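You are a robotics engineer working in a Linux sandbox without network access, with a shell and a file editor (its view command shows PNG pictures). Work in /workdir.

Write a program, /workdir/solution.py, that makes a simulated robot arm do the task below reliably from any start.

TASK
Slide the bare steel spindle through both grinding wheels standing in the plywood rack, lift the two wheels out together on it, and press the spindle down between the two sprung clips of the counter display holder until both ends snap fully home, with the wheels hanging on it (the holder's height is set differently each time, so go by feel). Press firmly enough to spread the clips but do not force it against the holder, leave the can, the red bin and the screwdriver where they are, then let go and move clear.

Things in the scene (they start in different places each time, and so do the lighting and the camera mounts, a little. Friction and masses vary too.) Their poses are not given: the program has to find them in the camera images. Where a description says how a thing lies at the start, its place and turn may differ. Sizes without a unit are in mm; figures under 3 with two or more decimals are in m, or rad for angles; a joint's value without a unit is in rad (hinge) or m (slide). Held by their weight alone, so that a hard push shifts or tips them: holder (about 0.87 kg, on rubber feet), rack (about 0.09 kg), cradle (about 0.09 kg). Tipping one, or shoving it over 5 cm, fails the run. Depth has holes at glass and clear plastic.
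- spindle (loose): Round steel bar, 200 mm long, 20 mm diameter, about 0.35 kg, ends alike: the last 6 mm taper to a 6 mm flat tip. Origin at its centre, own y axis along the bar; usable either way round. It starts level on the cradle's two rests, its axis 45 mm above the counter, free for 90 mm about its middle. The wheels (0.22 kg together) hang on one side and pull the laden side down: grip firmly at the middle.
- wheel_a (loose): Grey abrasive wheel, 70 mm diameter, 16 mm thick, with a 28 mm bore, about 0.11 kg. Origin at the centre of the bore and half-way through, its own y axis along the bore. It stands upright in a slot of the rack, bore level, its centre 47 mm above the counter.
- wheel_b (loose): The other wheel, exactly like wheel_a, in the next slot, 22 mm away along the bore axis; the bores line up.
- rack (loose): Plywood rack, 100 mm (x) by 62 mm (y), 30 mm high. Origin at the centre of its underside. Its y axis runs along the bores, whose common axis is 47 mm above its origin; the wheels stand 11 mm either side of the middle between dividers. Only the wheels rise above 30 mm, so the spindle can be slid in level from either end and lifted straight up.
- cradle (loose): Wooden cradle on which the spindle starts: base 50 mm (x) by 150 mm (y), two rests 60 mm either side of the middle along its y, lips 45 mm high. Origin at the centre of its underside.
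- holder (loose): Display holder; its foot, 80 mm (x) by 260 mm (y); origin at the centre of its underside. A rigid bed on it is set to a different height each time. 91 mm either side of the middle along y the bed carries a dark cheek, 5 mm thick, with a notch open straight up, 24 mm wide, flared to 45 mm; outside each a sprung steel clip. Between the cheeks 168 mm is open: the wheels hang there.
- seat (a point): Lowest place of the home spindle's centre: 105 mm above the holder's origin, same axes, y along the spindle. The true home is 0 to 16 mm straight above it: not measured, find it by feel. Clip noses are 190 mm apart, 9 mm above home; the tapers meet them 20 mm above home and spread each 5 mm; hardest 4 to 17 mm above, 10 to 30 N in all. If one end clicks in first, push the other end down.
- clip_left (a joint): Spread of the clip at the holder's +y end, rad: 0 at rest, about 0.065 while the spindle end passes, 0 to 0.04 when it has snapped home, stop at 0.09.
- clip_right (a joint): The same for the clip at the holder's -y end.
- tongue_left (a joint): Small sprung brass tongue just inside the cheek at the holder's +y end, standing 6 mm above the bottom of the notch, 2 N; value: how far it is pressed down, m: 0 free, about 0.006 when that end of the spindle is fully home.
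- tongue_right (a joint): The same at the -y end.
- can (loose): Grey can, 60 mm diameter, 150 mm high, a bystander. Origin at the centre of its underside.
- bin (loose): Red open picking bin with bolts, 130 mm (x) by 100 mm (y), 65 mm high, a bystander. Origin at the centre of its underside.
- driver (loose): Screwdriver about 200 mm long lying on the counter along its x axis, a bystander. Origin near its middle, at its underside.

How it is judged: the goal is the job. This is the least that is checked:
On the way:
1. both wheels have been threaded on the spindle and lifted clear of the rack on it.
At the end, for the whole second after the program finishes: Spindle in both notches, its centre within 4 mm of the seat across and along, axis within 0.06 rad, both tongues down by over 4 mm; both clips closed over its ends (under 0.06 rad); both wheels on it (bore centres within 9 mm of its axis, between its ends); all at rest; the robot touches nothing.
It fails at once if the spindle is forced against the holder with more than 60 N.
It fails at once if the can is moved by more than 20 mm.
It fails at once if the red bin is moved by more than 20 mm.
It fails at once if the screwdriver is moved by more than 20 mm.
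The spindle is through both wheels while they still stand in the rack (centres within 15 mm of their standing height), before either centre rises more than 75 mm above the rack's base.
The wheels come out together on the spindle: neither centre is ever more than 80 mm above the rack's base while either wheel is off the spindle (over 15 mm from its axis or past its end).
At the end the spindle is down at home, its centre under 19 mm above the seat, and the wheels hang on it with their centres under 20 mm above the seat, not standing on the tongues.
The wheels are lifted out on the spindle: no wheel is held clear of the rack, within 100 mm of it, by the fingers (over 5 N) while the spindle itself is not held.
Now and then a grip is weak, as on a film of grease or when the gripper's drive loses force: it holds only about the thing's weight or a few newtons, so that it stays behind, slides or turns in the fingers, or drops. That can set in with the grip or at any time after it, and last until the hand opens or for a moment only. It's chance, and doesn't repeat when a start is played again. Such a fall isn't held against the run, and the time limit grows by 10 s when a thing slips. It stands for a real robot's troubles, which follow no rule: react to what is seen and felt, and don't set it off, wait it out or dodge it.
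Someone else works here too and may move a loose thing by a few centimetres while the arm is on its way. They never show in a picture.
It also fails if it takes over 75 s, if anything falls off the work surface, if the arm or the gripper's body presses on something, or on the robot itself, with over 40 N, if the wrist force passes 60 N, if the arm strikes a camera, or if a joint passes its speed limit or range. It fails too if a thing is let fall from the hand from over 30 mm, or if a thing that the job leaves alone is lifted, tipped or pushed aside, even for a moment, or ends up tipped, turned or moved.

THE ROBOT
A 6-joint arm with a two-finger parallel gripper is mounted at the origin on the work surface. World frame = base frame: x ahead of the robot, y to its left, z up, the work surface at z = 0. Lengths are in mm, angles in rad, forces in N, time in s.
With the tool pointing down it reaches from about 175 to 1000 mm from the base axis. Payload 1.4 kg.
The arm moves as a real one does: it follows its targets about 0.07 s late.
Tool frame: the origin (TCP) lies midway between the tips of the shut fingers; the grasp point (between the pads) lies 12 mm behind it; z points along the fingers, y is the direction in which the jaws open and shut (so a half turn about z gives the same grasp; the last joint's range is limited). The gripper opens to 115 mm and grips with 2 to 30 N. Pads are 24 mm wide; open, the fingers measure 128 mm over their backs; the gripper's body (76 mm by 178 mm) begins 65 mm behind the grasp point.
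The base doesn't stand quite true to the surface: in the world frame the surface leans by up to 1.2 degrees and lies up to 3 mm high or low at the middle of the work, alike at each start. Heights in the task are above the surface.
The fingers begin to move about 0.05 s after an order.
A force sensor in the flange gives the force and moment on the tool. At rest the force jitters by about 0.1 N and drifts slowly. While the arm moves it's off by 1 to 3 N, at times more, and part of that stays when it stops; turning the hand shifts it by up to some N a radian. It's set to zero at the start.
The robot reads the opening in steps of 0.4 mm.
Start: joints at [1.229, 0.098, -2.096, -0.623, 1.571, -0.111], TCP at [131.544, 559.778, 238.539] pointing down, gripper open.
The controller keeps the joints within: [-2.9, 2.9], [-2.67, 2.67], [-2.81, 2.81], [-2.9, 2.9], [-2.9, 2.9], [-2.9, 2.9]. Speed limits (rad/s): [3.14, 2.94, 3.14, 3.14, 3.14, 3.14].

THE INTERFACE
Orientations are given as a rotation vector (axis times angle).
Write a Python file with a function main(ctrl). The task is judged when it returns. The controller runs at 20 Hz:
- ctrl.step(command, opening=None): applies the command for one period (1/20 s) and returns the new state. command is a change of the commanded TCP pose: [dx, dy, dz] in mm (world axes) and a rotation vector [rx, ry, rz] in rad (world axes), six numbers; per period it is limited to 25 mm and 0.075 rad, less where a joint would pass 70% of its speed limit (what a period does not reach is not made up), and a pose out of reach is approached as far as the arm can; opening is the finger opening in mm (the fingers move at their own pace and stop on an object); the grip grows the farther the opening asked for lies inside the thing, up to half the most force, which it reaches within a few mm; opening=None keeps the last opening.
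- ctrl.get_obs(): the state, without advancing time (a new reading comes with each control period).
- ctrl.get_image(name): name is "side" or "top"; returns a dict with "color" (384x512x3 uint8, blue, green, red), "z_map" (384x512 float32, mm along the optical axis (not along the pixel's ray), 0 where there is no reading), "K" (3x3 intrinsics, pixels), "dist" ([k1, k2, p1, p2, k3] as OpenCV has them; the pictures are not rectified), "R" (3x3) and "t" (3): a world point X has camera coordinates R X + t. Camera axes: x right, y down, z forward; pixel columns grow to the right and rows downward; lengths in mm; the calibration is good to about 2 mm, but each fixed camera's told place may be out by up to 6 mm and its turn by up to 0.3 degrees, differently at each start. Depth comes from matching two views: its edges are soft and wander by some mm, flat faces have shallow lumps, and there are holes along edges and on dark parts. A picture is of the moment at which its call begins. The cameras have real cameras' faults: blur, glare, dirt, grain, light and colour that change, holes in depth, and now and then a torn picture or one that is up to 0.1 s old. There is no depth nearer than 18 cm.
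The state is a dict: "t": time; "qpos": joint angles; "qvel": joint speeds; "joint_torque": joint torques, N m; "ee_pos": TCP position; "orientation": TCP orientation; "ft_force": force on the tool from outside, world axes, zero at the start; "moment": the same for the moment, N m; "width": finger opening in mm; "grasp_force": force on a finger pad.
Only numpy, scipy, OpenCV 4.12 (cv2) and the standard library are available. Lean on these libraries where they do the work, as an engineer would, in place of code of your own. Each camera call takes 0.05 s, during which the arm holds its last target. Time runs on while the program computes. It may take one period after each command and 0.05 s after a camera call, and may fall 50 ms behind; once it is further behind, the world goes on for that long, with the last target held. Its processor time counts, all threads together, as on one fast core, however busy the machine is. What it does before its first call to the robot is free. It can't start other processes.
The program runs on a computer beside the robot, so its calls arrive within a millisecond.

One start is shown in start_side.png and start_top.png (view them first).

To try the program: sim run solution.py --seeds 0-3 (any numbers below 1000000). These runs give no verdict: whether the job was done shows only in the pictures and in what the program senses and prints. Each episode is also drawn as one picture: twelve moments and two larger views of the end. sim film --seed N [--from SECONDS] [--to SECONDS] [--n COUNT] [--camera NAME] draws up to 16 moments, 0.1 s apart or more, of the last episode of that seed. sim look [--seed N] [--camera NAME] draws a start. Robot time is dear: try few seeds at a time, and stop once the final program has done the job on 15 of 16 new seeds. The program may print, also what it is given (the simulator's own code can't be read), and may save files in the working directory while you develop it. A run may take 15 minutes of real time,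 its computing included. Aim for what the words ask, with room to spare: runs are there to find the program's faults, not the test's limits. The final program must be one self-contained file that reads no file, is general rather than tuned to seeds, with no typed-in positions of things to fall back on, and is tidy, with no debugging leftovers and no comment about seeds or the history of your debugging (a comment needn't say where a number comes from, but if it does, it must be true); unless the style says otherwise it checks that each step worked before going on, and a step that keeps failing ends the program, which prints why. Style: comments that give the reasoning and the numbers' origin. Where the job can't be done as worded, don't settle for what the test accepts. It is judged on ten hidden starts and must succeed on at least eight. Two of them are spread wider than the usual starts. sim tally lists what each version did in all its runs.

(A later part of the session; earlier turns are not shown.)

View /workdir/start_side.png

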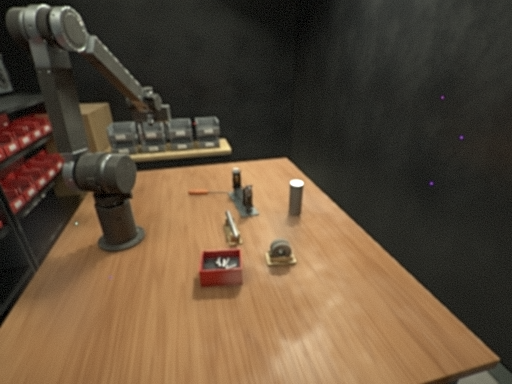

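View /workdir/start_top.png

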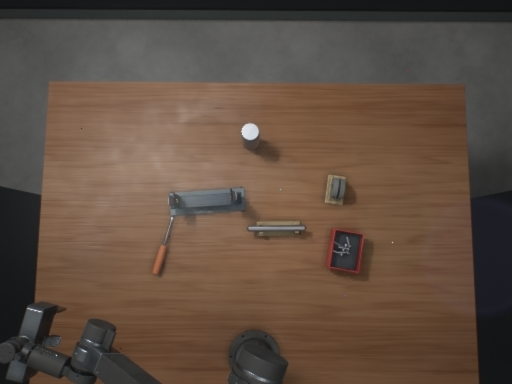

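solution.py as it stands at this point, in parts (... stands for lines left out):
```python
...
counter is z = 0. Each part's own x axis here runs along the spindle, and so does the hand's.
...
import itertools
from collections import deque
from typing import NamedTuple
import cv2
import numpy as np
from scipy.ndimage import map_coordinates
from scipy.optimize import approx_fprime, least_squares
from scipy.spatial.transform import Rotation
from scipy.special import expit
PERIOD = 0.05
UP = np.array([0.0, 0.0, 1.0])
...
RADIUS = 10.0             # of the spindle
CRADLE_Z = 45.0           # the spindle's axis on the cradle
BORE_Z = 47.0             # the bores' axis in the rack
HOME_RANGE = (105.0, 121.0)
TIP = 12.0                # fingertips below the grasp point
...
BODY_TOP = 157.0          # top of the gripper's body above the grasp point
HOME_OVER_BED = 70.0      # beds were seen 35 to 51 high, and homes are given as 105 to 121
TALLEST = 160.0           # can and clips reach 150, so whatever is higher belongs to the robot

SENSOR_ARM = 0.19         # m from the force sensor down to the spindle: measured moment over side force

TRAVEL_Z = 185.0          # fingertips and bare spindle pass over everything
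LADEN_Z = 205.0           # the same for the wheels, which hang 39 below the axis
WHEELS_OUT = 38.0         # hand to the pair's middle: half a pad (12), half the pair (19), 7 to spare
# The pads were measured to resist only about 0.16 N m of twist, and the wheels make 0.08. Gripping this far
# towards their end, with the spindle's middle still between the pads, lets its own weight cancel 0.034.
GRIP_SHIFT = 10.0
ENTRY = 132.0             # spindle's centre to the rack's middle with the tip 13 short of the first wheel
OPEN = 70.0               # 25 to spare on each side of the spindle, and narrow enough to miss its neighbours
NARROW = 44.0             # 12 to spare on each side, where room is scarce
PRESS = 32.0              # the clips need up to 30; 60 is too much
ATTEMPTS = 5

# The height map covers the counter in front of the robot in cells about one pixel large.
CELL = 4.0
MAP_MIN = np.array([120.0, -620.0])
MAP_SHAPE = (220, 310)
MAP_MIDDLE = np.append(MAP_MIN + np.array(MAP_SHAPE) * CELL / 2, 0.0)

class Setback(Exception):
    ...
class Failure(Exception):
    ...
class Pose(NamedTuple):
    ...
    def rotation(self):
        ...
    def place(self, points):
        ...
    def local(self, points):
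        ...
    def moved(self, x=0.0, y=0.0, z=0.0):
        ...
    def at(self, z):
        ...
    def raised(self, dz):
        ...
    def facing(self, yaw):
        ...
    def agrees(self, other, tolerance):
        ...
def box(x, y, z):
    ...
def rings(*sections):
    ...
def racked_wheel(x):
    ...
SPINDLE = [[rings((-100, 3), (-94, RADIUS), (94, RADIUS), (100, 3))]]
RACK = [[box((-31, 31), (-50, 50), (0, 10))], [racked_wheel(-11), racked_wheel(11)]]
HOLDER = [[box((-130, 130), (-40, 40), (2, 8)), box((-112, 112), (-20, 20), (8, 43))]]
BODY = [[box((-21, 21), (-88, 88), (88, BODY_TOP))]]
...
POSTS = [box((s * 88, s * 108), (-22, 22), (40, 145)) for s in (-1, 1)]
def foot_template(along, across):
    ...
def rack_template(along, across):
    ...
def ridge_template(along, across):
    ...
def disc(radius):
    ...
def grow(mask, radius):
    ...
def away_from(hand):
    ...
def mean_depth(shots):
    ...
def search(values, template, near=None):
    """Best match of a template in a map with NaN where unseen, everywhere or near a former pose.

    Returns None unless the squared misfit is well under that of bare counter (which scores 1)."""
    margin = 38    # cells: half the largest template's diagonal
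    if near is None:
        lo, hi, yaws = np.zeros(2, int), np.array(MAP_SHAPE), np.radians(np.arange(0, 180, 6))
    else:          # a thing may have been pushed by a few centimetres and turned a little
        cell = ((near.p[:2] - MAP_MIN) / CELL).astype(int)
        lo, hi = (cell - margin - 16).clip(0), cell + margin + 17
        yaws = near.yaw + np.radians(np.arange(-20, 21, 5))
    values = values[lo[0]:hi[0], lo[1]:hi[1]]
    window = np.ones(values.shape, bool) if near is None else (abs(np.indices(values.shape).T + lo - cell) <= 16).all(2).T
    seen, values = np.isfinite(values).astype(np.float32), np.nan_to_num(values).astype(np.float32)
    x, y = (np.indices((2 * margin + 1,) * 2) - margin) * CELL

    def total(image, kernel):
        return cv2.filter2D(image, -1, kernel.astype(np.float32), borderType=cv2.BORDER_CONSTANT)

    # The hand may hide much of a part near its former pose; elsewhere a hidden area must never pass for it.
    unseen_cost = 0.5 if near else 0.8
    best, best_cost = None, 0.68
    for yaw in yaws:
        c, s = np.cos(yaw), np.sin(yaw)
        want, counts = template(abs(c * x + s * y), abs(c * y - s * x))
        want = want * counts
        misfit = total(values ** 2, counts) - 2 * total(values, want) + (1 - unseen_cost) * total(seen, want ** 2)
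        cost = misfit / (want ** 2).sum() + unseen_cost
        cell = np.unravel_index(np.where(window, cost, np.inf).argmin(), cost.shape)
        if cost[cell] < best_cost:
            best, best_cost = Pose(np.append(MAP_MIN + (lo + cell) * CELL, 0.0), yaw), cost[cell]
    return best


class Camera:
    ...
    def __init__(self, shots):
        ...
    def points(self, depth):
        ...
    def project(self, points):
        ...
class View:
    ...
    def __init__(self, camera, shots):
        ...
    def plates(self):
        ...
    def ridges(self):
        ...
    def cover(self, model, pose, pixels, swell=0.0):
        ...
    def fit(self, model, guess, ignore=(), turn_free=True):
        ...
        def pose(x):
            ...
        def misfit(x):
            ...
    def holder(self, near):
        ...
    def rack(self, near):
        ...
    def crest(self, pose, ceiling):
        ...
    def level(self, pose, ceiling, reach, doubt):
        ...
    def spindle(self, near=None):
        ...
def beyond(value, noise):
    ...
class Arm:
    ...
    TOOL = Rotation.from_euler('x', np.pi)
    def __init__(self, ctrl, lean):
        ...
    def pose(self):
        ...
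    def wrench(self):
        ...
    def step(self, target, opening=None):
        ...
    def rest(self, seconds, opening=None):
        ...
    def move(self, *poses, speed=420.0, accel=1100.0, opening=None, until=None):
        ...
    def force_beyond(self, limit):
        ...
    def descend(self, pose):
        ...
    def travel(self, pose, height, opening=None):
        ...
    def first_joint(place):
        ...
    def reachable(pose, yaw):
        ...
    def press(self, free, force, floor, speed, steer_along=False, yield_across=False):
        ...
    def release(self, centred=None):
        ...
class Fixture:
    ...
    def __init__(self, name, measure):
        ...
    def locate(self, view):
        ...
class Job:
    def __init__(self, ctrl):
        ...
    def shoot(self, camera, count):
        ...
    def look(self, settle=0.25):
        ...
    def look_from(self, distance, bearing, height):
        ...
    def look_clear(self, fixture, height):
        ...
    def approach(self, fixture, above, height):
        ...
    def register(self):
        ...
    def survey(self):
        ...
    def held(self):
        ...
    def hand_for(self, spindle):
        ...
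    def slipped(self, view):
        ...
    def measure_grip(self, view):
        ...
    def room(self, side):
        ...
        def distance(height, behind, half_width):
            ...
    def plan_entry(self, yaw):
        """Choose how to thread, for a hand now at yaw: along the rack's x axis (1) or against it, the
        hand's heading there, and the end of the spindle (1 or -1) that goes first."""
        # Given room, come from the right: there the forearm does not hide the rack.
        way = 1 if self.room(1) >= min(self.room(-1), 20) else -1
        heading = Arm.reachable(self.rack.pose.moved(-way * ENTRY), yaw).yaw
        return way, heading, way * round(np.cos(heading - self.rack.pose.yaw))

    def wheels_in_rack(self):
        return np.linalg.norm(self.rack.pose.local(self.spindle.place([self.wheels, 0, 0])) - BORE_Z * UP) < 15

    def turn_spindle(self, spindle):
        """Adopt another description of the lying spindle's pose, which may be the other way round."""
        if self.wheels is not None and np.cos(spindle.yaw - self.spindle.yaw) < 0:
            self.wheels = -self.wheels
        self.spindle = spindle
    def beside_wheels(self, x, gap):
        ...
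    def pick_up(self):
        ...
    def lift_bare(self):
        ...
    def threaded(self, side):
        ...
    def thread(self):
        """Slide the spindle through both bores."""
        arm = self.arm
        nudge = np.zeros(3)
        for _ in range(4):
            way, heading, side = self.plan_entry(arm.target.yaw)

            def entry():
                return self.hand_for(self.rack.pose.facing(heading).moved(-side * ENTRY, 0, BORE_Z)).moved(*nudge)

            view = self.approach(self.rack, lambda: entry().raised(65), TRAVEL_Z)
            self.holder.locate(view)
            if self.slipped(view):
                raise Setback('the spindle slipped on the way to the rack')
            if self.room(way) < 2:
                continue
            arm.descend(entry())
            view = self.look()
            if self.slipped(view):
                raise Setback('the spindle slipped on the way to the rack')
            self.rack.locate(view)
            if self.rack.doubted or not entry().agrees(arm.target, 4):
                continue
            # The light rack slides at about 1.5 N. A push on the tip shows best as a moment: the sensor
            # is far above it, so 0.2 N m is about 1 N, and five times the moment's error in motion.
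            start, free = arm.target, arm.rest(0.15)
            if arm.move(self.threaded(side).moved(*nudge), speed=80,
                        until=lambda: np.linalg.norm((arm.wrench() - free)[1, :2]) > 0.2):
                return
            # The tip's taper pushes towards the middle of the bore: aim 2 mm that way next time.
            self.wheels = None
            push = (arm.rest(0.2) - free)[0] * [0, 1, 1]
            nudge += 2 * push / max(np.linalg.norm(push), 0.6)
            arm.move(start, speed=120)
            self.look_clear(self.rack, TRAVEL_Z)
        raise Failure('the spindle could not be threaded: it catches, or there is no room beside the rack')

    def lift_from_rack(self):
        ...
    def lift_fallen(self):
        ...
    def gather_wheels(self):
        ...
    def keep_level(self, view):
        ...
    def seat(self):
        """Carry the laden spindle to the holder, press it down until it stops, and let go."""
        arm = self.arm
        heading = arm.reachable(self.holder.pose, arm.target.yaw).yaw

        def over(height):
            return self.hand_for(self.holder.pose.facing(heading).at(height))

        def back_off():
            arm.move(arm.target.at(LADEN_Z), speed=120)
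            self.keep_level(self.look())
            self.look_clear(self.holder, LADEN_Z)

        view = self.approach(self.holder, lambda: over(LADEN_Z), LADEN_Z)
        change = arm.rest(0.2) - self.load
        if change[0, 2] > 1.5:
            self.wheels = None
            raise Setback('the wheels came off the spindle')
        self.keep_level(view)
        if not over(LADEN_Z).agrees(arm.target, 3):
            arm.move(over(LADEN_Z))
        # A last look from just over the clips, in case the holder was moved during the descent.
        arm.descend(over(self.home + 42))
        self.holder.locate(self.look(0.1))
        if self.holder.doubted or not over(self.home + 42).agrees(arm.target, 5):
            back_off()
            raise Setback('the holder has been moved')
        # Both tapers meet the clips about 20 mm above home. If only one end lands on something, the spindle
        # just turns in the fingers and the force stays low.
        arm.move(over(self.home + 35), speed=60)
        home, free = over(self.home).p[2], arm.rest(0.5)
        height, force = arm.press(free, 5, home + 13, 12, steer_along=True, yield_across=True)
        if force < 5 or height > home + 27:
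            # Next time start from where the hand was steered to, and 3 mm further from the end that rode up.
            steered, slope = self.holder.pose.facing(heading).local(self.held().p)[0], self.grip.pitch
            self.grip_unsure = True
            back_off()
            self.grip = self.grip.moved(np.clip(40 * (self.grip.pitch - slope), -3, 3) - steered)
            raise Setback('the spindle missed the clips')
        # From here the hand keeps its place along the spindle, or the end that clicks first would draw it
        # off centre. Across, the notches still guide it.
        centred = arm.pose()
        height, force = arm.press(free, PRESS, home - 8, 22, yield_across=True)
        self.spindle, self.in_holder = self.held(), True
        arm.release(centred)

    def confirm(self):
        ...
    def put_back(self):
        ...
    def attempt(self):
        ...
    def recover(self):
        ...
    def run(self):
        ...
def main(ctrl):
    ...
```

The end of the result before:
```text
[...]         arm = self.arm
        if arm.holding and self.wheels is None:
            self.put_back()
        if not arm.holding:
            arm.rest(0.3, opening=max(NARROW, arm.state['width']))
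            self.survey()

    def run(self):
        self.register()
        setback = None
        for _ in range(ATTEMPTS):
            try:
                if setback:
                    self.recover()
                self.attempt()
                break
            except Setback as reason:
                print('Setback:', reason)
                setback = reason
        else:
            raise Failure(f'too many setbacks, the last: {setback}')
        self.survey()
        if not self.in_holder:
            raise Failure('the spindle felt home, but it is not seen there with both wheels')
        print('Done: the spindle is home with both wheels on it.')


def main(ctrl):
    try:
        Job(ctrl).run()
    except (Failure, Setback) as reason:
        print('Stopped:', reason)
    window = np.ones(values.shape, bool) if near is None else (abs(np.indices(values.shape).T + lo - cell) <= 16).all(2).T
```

```bash
cd /workdir; python3 - <<'E'
exec(open('edit.py').read())
span("    if near is None:\n        lo, hi, yaws","    seen, values = np.isfinite",'''    if near is None:
        cell, reach, yaws = np.array(MAP_SHAPE) // 2, max(MAP_SHAPE), np.radians(np.arange(0, 180, 6))
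    else:          # a thing may have been pushed by a few centimetres and turned a little
        cell, reach = ((near.p[:2] - MAP_MIN) / CELL).astype(int), 16
        yaws = near.yaw + np.radians(np.arange(-20, 21, 5))
    lo, hi = (cell - reach - margin).clip(0), cell + reach + margin + 1
    values = values[lo[0]:hi[0], lo[1]:hi[1]]
    window = (abs(np.dstack(np.indices(values.shape)) + lo - cell) <= reach).all(2)
''')
rep("        height, force = arm.press(free, PRESS, home - 8, 22, yield_across=True)\n","        arm.press(free, PRESS, home - 8, 22, yield_across=True)    # confirm() checks the result\n")
rep('''            # The light rack slides at about 1.5 N. A push on the tip shows best as a moment: the sensor
            # is far above it, so 0.2 N m is about 1 N, and five times the moment's error in motion.''','''            # The rack weighs only 3 N with its wheels, so a push of 1 N must stop the hand. That shows best
            # as a moment: 1 N at the tip makes 0.2 N m, several times the moment's error in motion.''')
rep("The pads were measured to resist only about 0.16 N m","The pads were seen to give way at about 0.16 N m")
rep("of twist, and the wheels make 0.08. Gripping this far\n# towards","of twist, and the wheels make 0.08. Gripping this far\n# towards")
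rep('''    def wheels_in_rack(self):
''','''    def wheels_in_rack(self):
        """Whether the wheels on the lying spindle still stand in their slots."""
''')
rep("ATTEMPTS = 5\n","ATTEMPTS = 5              # each setback costs 6 to 15 s, so more would not fit in the time\n")
save()
E
sed -n '/^def beyond/,/^class Job/p' solution.py | head -150; rm -f data/r_*; sim run solution.py --seeds 100-115 > final.txt; grep -v -e drawn -e printed: final.txt | sed 's/peaks (forces.*limit)://; s/^ *//' | awk '/^seed/{printf "\n"}{printf "%s | ",$0}'; sim tally | tail -2
```

```text
def beyond(value, noise):
    return value - np.clip(value, -noise, noise)


class Arm:
    """Moves the hand: origin at the grasp point, z up, y the way the jaws open."""
    TOOL = Rotation.from_euler('x', np.pi)

    def __init__(self, ctrl, lean):
        self.ctrl = ctrl
        self.lean = Rotation.from_rotvec(lean)
        self.offset = np.zeros(3)      # where the camera sees the hand, less where the robot says it is
        self.holding = False
        self.state = ctrl.get_obs()
        self.sent = self.state['ee_pos'].copy(), Rotation.from_rotvec(self.state['orientation'])
        self.target = self.pose()

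    def pose(self):
        rotation = self.lean.inv() * Rotation.from_rotvec(self.state['orientation']) * self.TOOL
        yaw, dip, _ = rotation.as_euler('ZYX')
        joints = self.state['qpos']
        yaw += 2 * np.pi * round((joints[0] - joints[5] - yaw) / (2 * np.pi))    # counted on past half a turn
        tip = self.lean.inv().apply(self.state['ee_pos'] - MAP_MIDDLE) + MAP_MIDDLE + self.offset
        return Pose(tip + rotation.apply(TIP * UP), yaw, -dip)

    def wrench(self):
        """Force and moment (N m) on the hand, along its level axes."""
        return Rotation.from_euler('z', -self.target.yaw).apply([self.state['ft_force'], self.state['moment']])

    def step(self, target, opening=None):
        tip = self.lean.apply(target.place(-TIP * UP) - self.offset - MAP_MIDDLE) + MAP_MIDDLE
        rotation = self.lean * target.rotation * self.TOOL
        change = np.r_[tip - self.sent[0], (rotation * self.sent[1].inv()).as_rotvec()]
        self.state = self.ctrl.step(change, opening)
        self.sent, self.target = (tip, rotation), target
        if self.holding and self.state['width'] < RADIUS:
            self.holding = False
            raise Setback('the spindle left the fingers')

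    def rest(self, seconds, opening=None):
        """Hold still; returns the mean wrench over the later half of the time."""
        readings = []
        for _ in range(round(seconds / PERIOD)):
            self.step(self.target, opening)
            readings.append(self.wrench())
        return np.mean(readings[len(readings) // 2:], axis=0)

    def move(self, *poses, speed=420.0, accel=1100.0, opening=None, until=None):
        """Move through poses with the corners rounded. Returns False if until() stopped it on the way.

        Peak rates (speed, and 1.3 rad/s) stay under what the controller passes on, so no command is lost."""
        points = np.array([[*pose.p, pose.yaw, pose.pitch] for pose in (self.target, *poses)])
        legs = np.diff(points, axis=0)
        way, angle = np.linalg.norm(legs[:, :3], axis=1), np.linalg.norm(legs[:, 3:], axis=1)
        times = np.max([1.5 * way / speed, np.sqrt(6 * way / accel), 1.5 * angle / 1.3, np.sqrt(1.5 * angle)], axis=0)
        times = times.clip(PERIOD)
        starts = np.r_[0, np.cumsum(times[:-1] - 0.3 * np.minimum(times[:-1], times[1:]))]
        for tick in range(1, int((starts[-1] + times[-1]) / PERIOD) + 2):
            u = ((tick * PERIOD - starts) / times).clip(0, 1)
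            x = points[0] + u * u * (3 - 2 * u) @ legs
            self.step(Pose(x[:3], x[3], x[4]), opening)
            if until and until():
                return False
        return True

    def force_beyond(self, limit):
        """A test for until: has the force changed by more than limit since now?"""
        start = self.state['ft_force'].copy()
        return lambda: np.linalg.norm(self.state['ft_force'] - start) > limit

    def descend(self, pose):
        """Go down to a pose that should be free; 5 N is more than the sensor's error in motion."""
        start = self.target
        if self.move(pose, speed=160, accel=600, until=self.force_beyond(5)):
            return
        if self.pose().p[2] < pose.p[2] + 3:    # touched down all but at the goal: stay just clear
            self.move(pose.at(self.pose().p[2] + 1.5))
            return
        self.move(start)
        raise Setback('something is in the way below the hand')

    def travel(self, pose, height, opening=None):
        """Up, across at a height that clears everything, and down."""
        height = max(height, pose.p[2])
        up = [self.target.at(height)] if self.target.p[2] < height - 1 else []
        down = [pose] if pose.p[2] < height - 1 else []
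        if not self.move(*up, pose.at(height), *down, opening=opening, until=self.force_beyond(12)):
            self.move(self.target.at(max(height, self.target.p[2])), speed=150)
            raise Setback('the hand met something on its way')

    @staticmethod
    def first_joint(place):
        """Joint 1 for a place of the hand; by the start pose the hand is 64 mm left of the arm's plane."""
        return np.arctan2(place[1], place[0]) - np.arcsin(64 / max(np.hypot(*place[:2]), 175))

    @staticmethod
    def reachable(pose, yaw):
        """The pose, either way round, with the least turn from yaw that keeps joint 6 off its stops.

        With the hand pointing down, joint 6 is joint 1 less the hand's heading."""
        joint, pose = Arm.first_joint(pose.p), pose.facing(yaw)
        return pose if abs(joint - pose.yaw) < 2.65 else pose.facing(joint)

    def press(self, free, force, floor, speed, steer_along=False, yield_across=False):
        """Push down until the force over `free` is reached or the hand is at floor; returns height and force.

        The arm bends sideways under load, so the hand is held to its place. With yield_across it follows
        forces across the spindle instead; with steer_along it draws away from an end that lands first."""
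        level = Rotation.from_euler('z', self.target.yaw)
        place = level.inv().apply(self.pose().p)[:2]
        recent = deque([np.zeros((2, 3))] * 3, maxlen=3)
        while True:
            recent.append(self.wrench() - free)
            push, now = recent[-1][0, 2], level.inv().apply(self.pose().p)
            # The arm gives by about 0.5 mm per N, so the target runs ahead of the hand, but never by 30 mm.
            if push > force or now[2] < floor or self.target.p[2] < floor - 30:
                return now[2] + 0.04 * push, push    # a hard stop was measured to give 0.04 mm per N
            (along, across, up), moment = np.mean(recent, axis=0)
            sideways = 0.3 * (place - now[:2])
            # Slowing as the force grows keeps the overshoot from the arm's lag to a few N.
            down = np.interp(push, [0, force], [speed, 9.0]) * PERIOD
            if yield_across:
                sideways[1] = 0.17 * beyond(across, 0.3)    # 0.3 N: the noise left in the mean
            if steer_along:
                # A ramp pushes the end inwards, but hardly if friction is high; the twist on the pads tells
                # which end it is in any case. About 1 N on one end turns the spindle in the fingers, so
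                # the descent all but waits while the hand draws away.
                twist = moment[1] + SENSOR_ARM * along
                touching = up > 0.6 or abs(moment[1]) > 0.04
                lead = touching * beyond(along + twist / SENSOR_ARM, 0.4)
                sideways[0] = np.clip(0.25 * lead, -0.35, 0.35)
                down *= np.interp(abs(lead), [0, 0.4], [1, 0.15])
            self.step(self.target._replace(p=self.target.p + level.apply([*sideways.clip(-0.8, 0.8), -down])))

    def release(self, centred=None):
        """Take the load off the arm, so that it does not spring, and open just enough to come away.

        If a pose is given, the hand first slides along the spindle until it is abreast of that."""
        self.holding = False
        self.move(self.target._replace(p=self.pose().p))
        for _ in range(12 if centred else 0):
            error = centred.local(self.pose().p)[0]
            self.step(self.target.moved(np.clip(-0.25 * error, -0.5, 0.5)))
        self.rest(0.3, opening=NARROW)


# ---------------------------------------------------------------------------------------------- the job

class Fixture:
    """The rack or the holder: it stands on the counter, and someone may move it."""

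seed 100: ran (38.79 s, 1.94 s of it while the program computed) | {'wrist_N': 30.81, 'joint_speed': 0.38} | Felt the spindle +1.3 mm from the expected home, level to 0.3 mm. | Done: the spindle is home with both wheels on it. | 
seed 101: ran (34.28 s, 1.82 s of it while the program computed) | {'wrist_N': 32.06, 'joint_speed': 0.45} | Felt the spindle +0.1 mm from the expected home, level to 0.3 mm. | Done: the spindle is home with both wheels on it. | 
seed 102: ran (35.01 s, 1.66 s of it while the program computed) | {'wrist_N': 32.49, 'joint_speed': 0.47}; upsets: ['holder was moved 26 mm at 7.5 s'] | Felt the spindle -0.8 mm from the expected home, level to 0.1 mm. | Done: the spindle is home with both wheels on it. | 
seed 103: ran (35.61 s, 1.66 s of it while the program computed) | {'wrist_N': 30.56, 'joint_speed': 0.38}; upsets: ['holder was moved 18 mm at 5.0 s'] | Felt the spindle -1.1 mm from the expected home, level to 0.1 mm. | Done: the spindle is home with both wheels on it. | 
seed 104: ran (25.97 s, 2.37 s of it while the program computed) | {'wrist_N': 5.53, 'joint_speed': 0.44} | Stopped: the spindle could not be threaded: it catches, or there is no room beside the rack | 
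seed 105: ran (39.0 s, 1.9 s of it while the program computed) | {'wrist_N': 31.42, 'joint_speed': 0.38}; upsets: ['holder was moved 29 mm at 19.0 s'] | Felt the spindle +0.7 mm from the expected home, level to 0.2 mm. | Done: the spindle is home with both wheels on it. | 
seed 106: ran (34.95 s, 1.8 s of it while the program computed) | {'wrist_N': 31.24, 'joint_speed': 0.42} | Felt the spindle -1.7 mm from the expected home, level to 0.2 mm. | Done: the spindle is home with both wheels on it. | 
seed 107: ran (34.93 s, 1.73 s of it while the program computed) | {'wrist_N': 30.59, 'joint_speed': 0.45} | Felt the spindle -1.1 mm from the expected home, level to 0.4 mm. | Done: the spindle is home with both wheels on it. | 
seed 108: ran (38.77 s, 1.87 s of it while the program computed) | {'wrist_N': 33.02, 'joint_speed': 0.43}; upsets: ['holder was moved 27 mm at 19.1 s'] | Felt the spindle -0.2 mm from the expected home, level to 0.3 mm. | Done: the spindle is home with both wheels on it. | 
seed 109: ran (34.64 s, 1.69 s of it while the program computed) | {'wrist_N': 30.92, 'joint_speed': 0.41} | Felt the spindle -0.8 mm from the expected home, level to 0.3 mm. | Done: the spindle is home with both wheels on it. | 
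seed 110: ran (35.67 s, 1.72 s of it while the program computed) | {'wrist_N': 30.62, 'joint_speed': 0.39} | Felt the spindle +0.4 mm from the expected home, level to 0.4 mm. | Done: the spindle is home with both wheels on it. | 
seed 111: ran (34.01 s, 1.81 s of it while the program computed) | {'wrist_N': 32.18, 'joint_speed': 0.43} | Felt the spindle -0.3 mm from the expected home, level to 0.2 mm. | Done: the spindle is home with both wheels on it. | 
seed 112: ran (33.72 s, 1.72 s of it while the program computed) | {'wrist_N': 32.09, 'joint_speed': 0.39} | Felt the spindle +0.4 mm from the expected home, level to 0.1 mm. | Done: the spindle is home with both wheels on it. | 
seed 113: ran (34.7 s, 1.7 s of it while the program computed) | {'wrist_N': 33.3, 'joint_speed': 0.42} | Felt the spindle -1.2 mm from the expected home, level to 0.3 mm. | Done: the spindle is home with both wheels on it. | 
seed 114: ran (34.52 s, 1.77 s of it while the program computed) | {'wrist_N': 30.59, 'joint_speed': 0.44} | Felt the spindle -0.9 mm from the expected home, level to 0.2 mm. | Done: the spindle is home with both wheels on it. | 
seed 115: ran (35.99 s, 1.74 s of it while the program computed) | {'wrist_N': 32.97, 'joint_speed': 0.38} | Felt the spindle +0.1 mm from the expected home, level to 0.3 mm. | Done: the spindle is home with both wheels on it. | 16 run | version 26, dev.py: 8 runs, on seeds 32,43-49; peak wrist force 33 N, highest fall 1 mm, largest shift of a thing to be left alone 2 mm
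version 27, solution.py as it stands: 16 runs, on seeds 100-115; peak wrist force 33 N, highest fall 1 mm, largest shift of a thing to be left alone 5 mm
```

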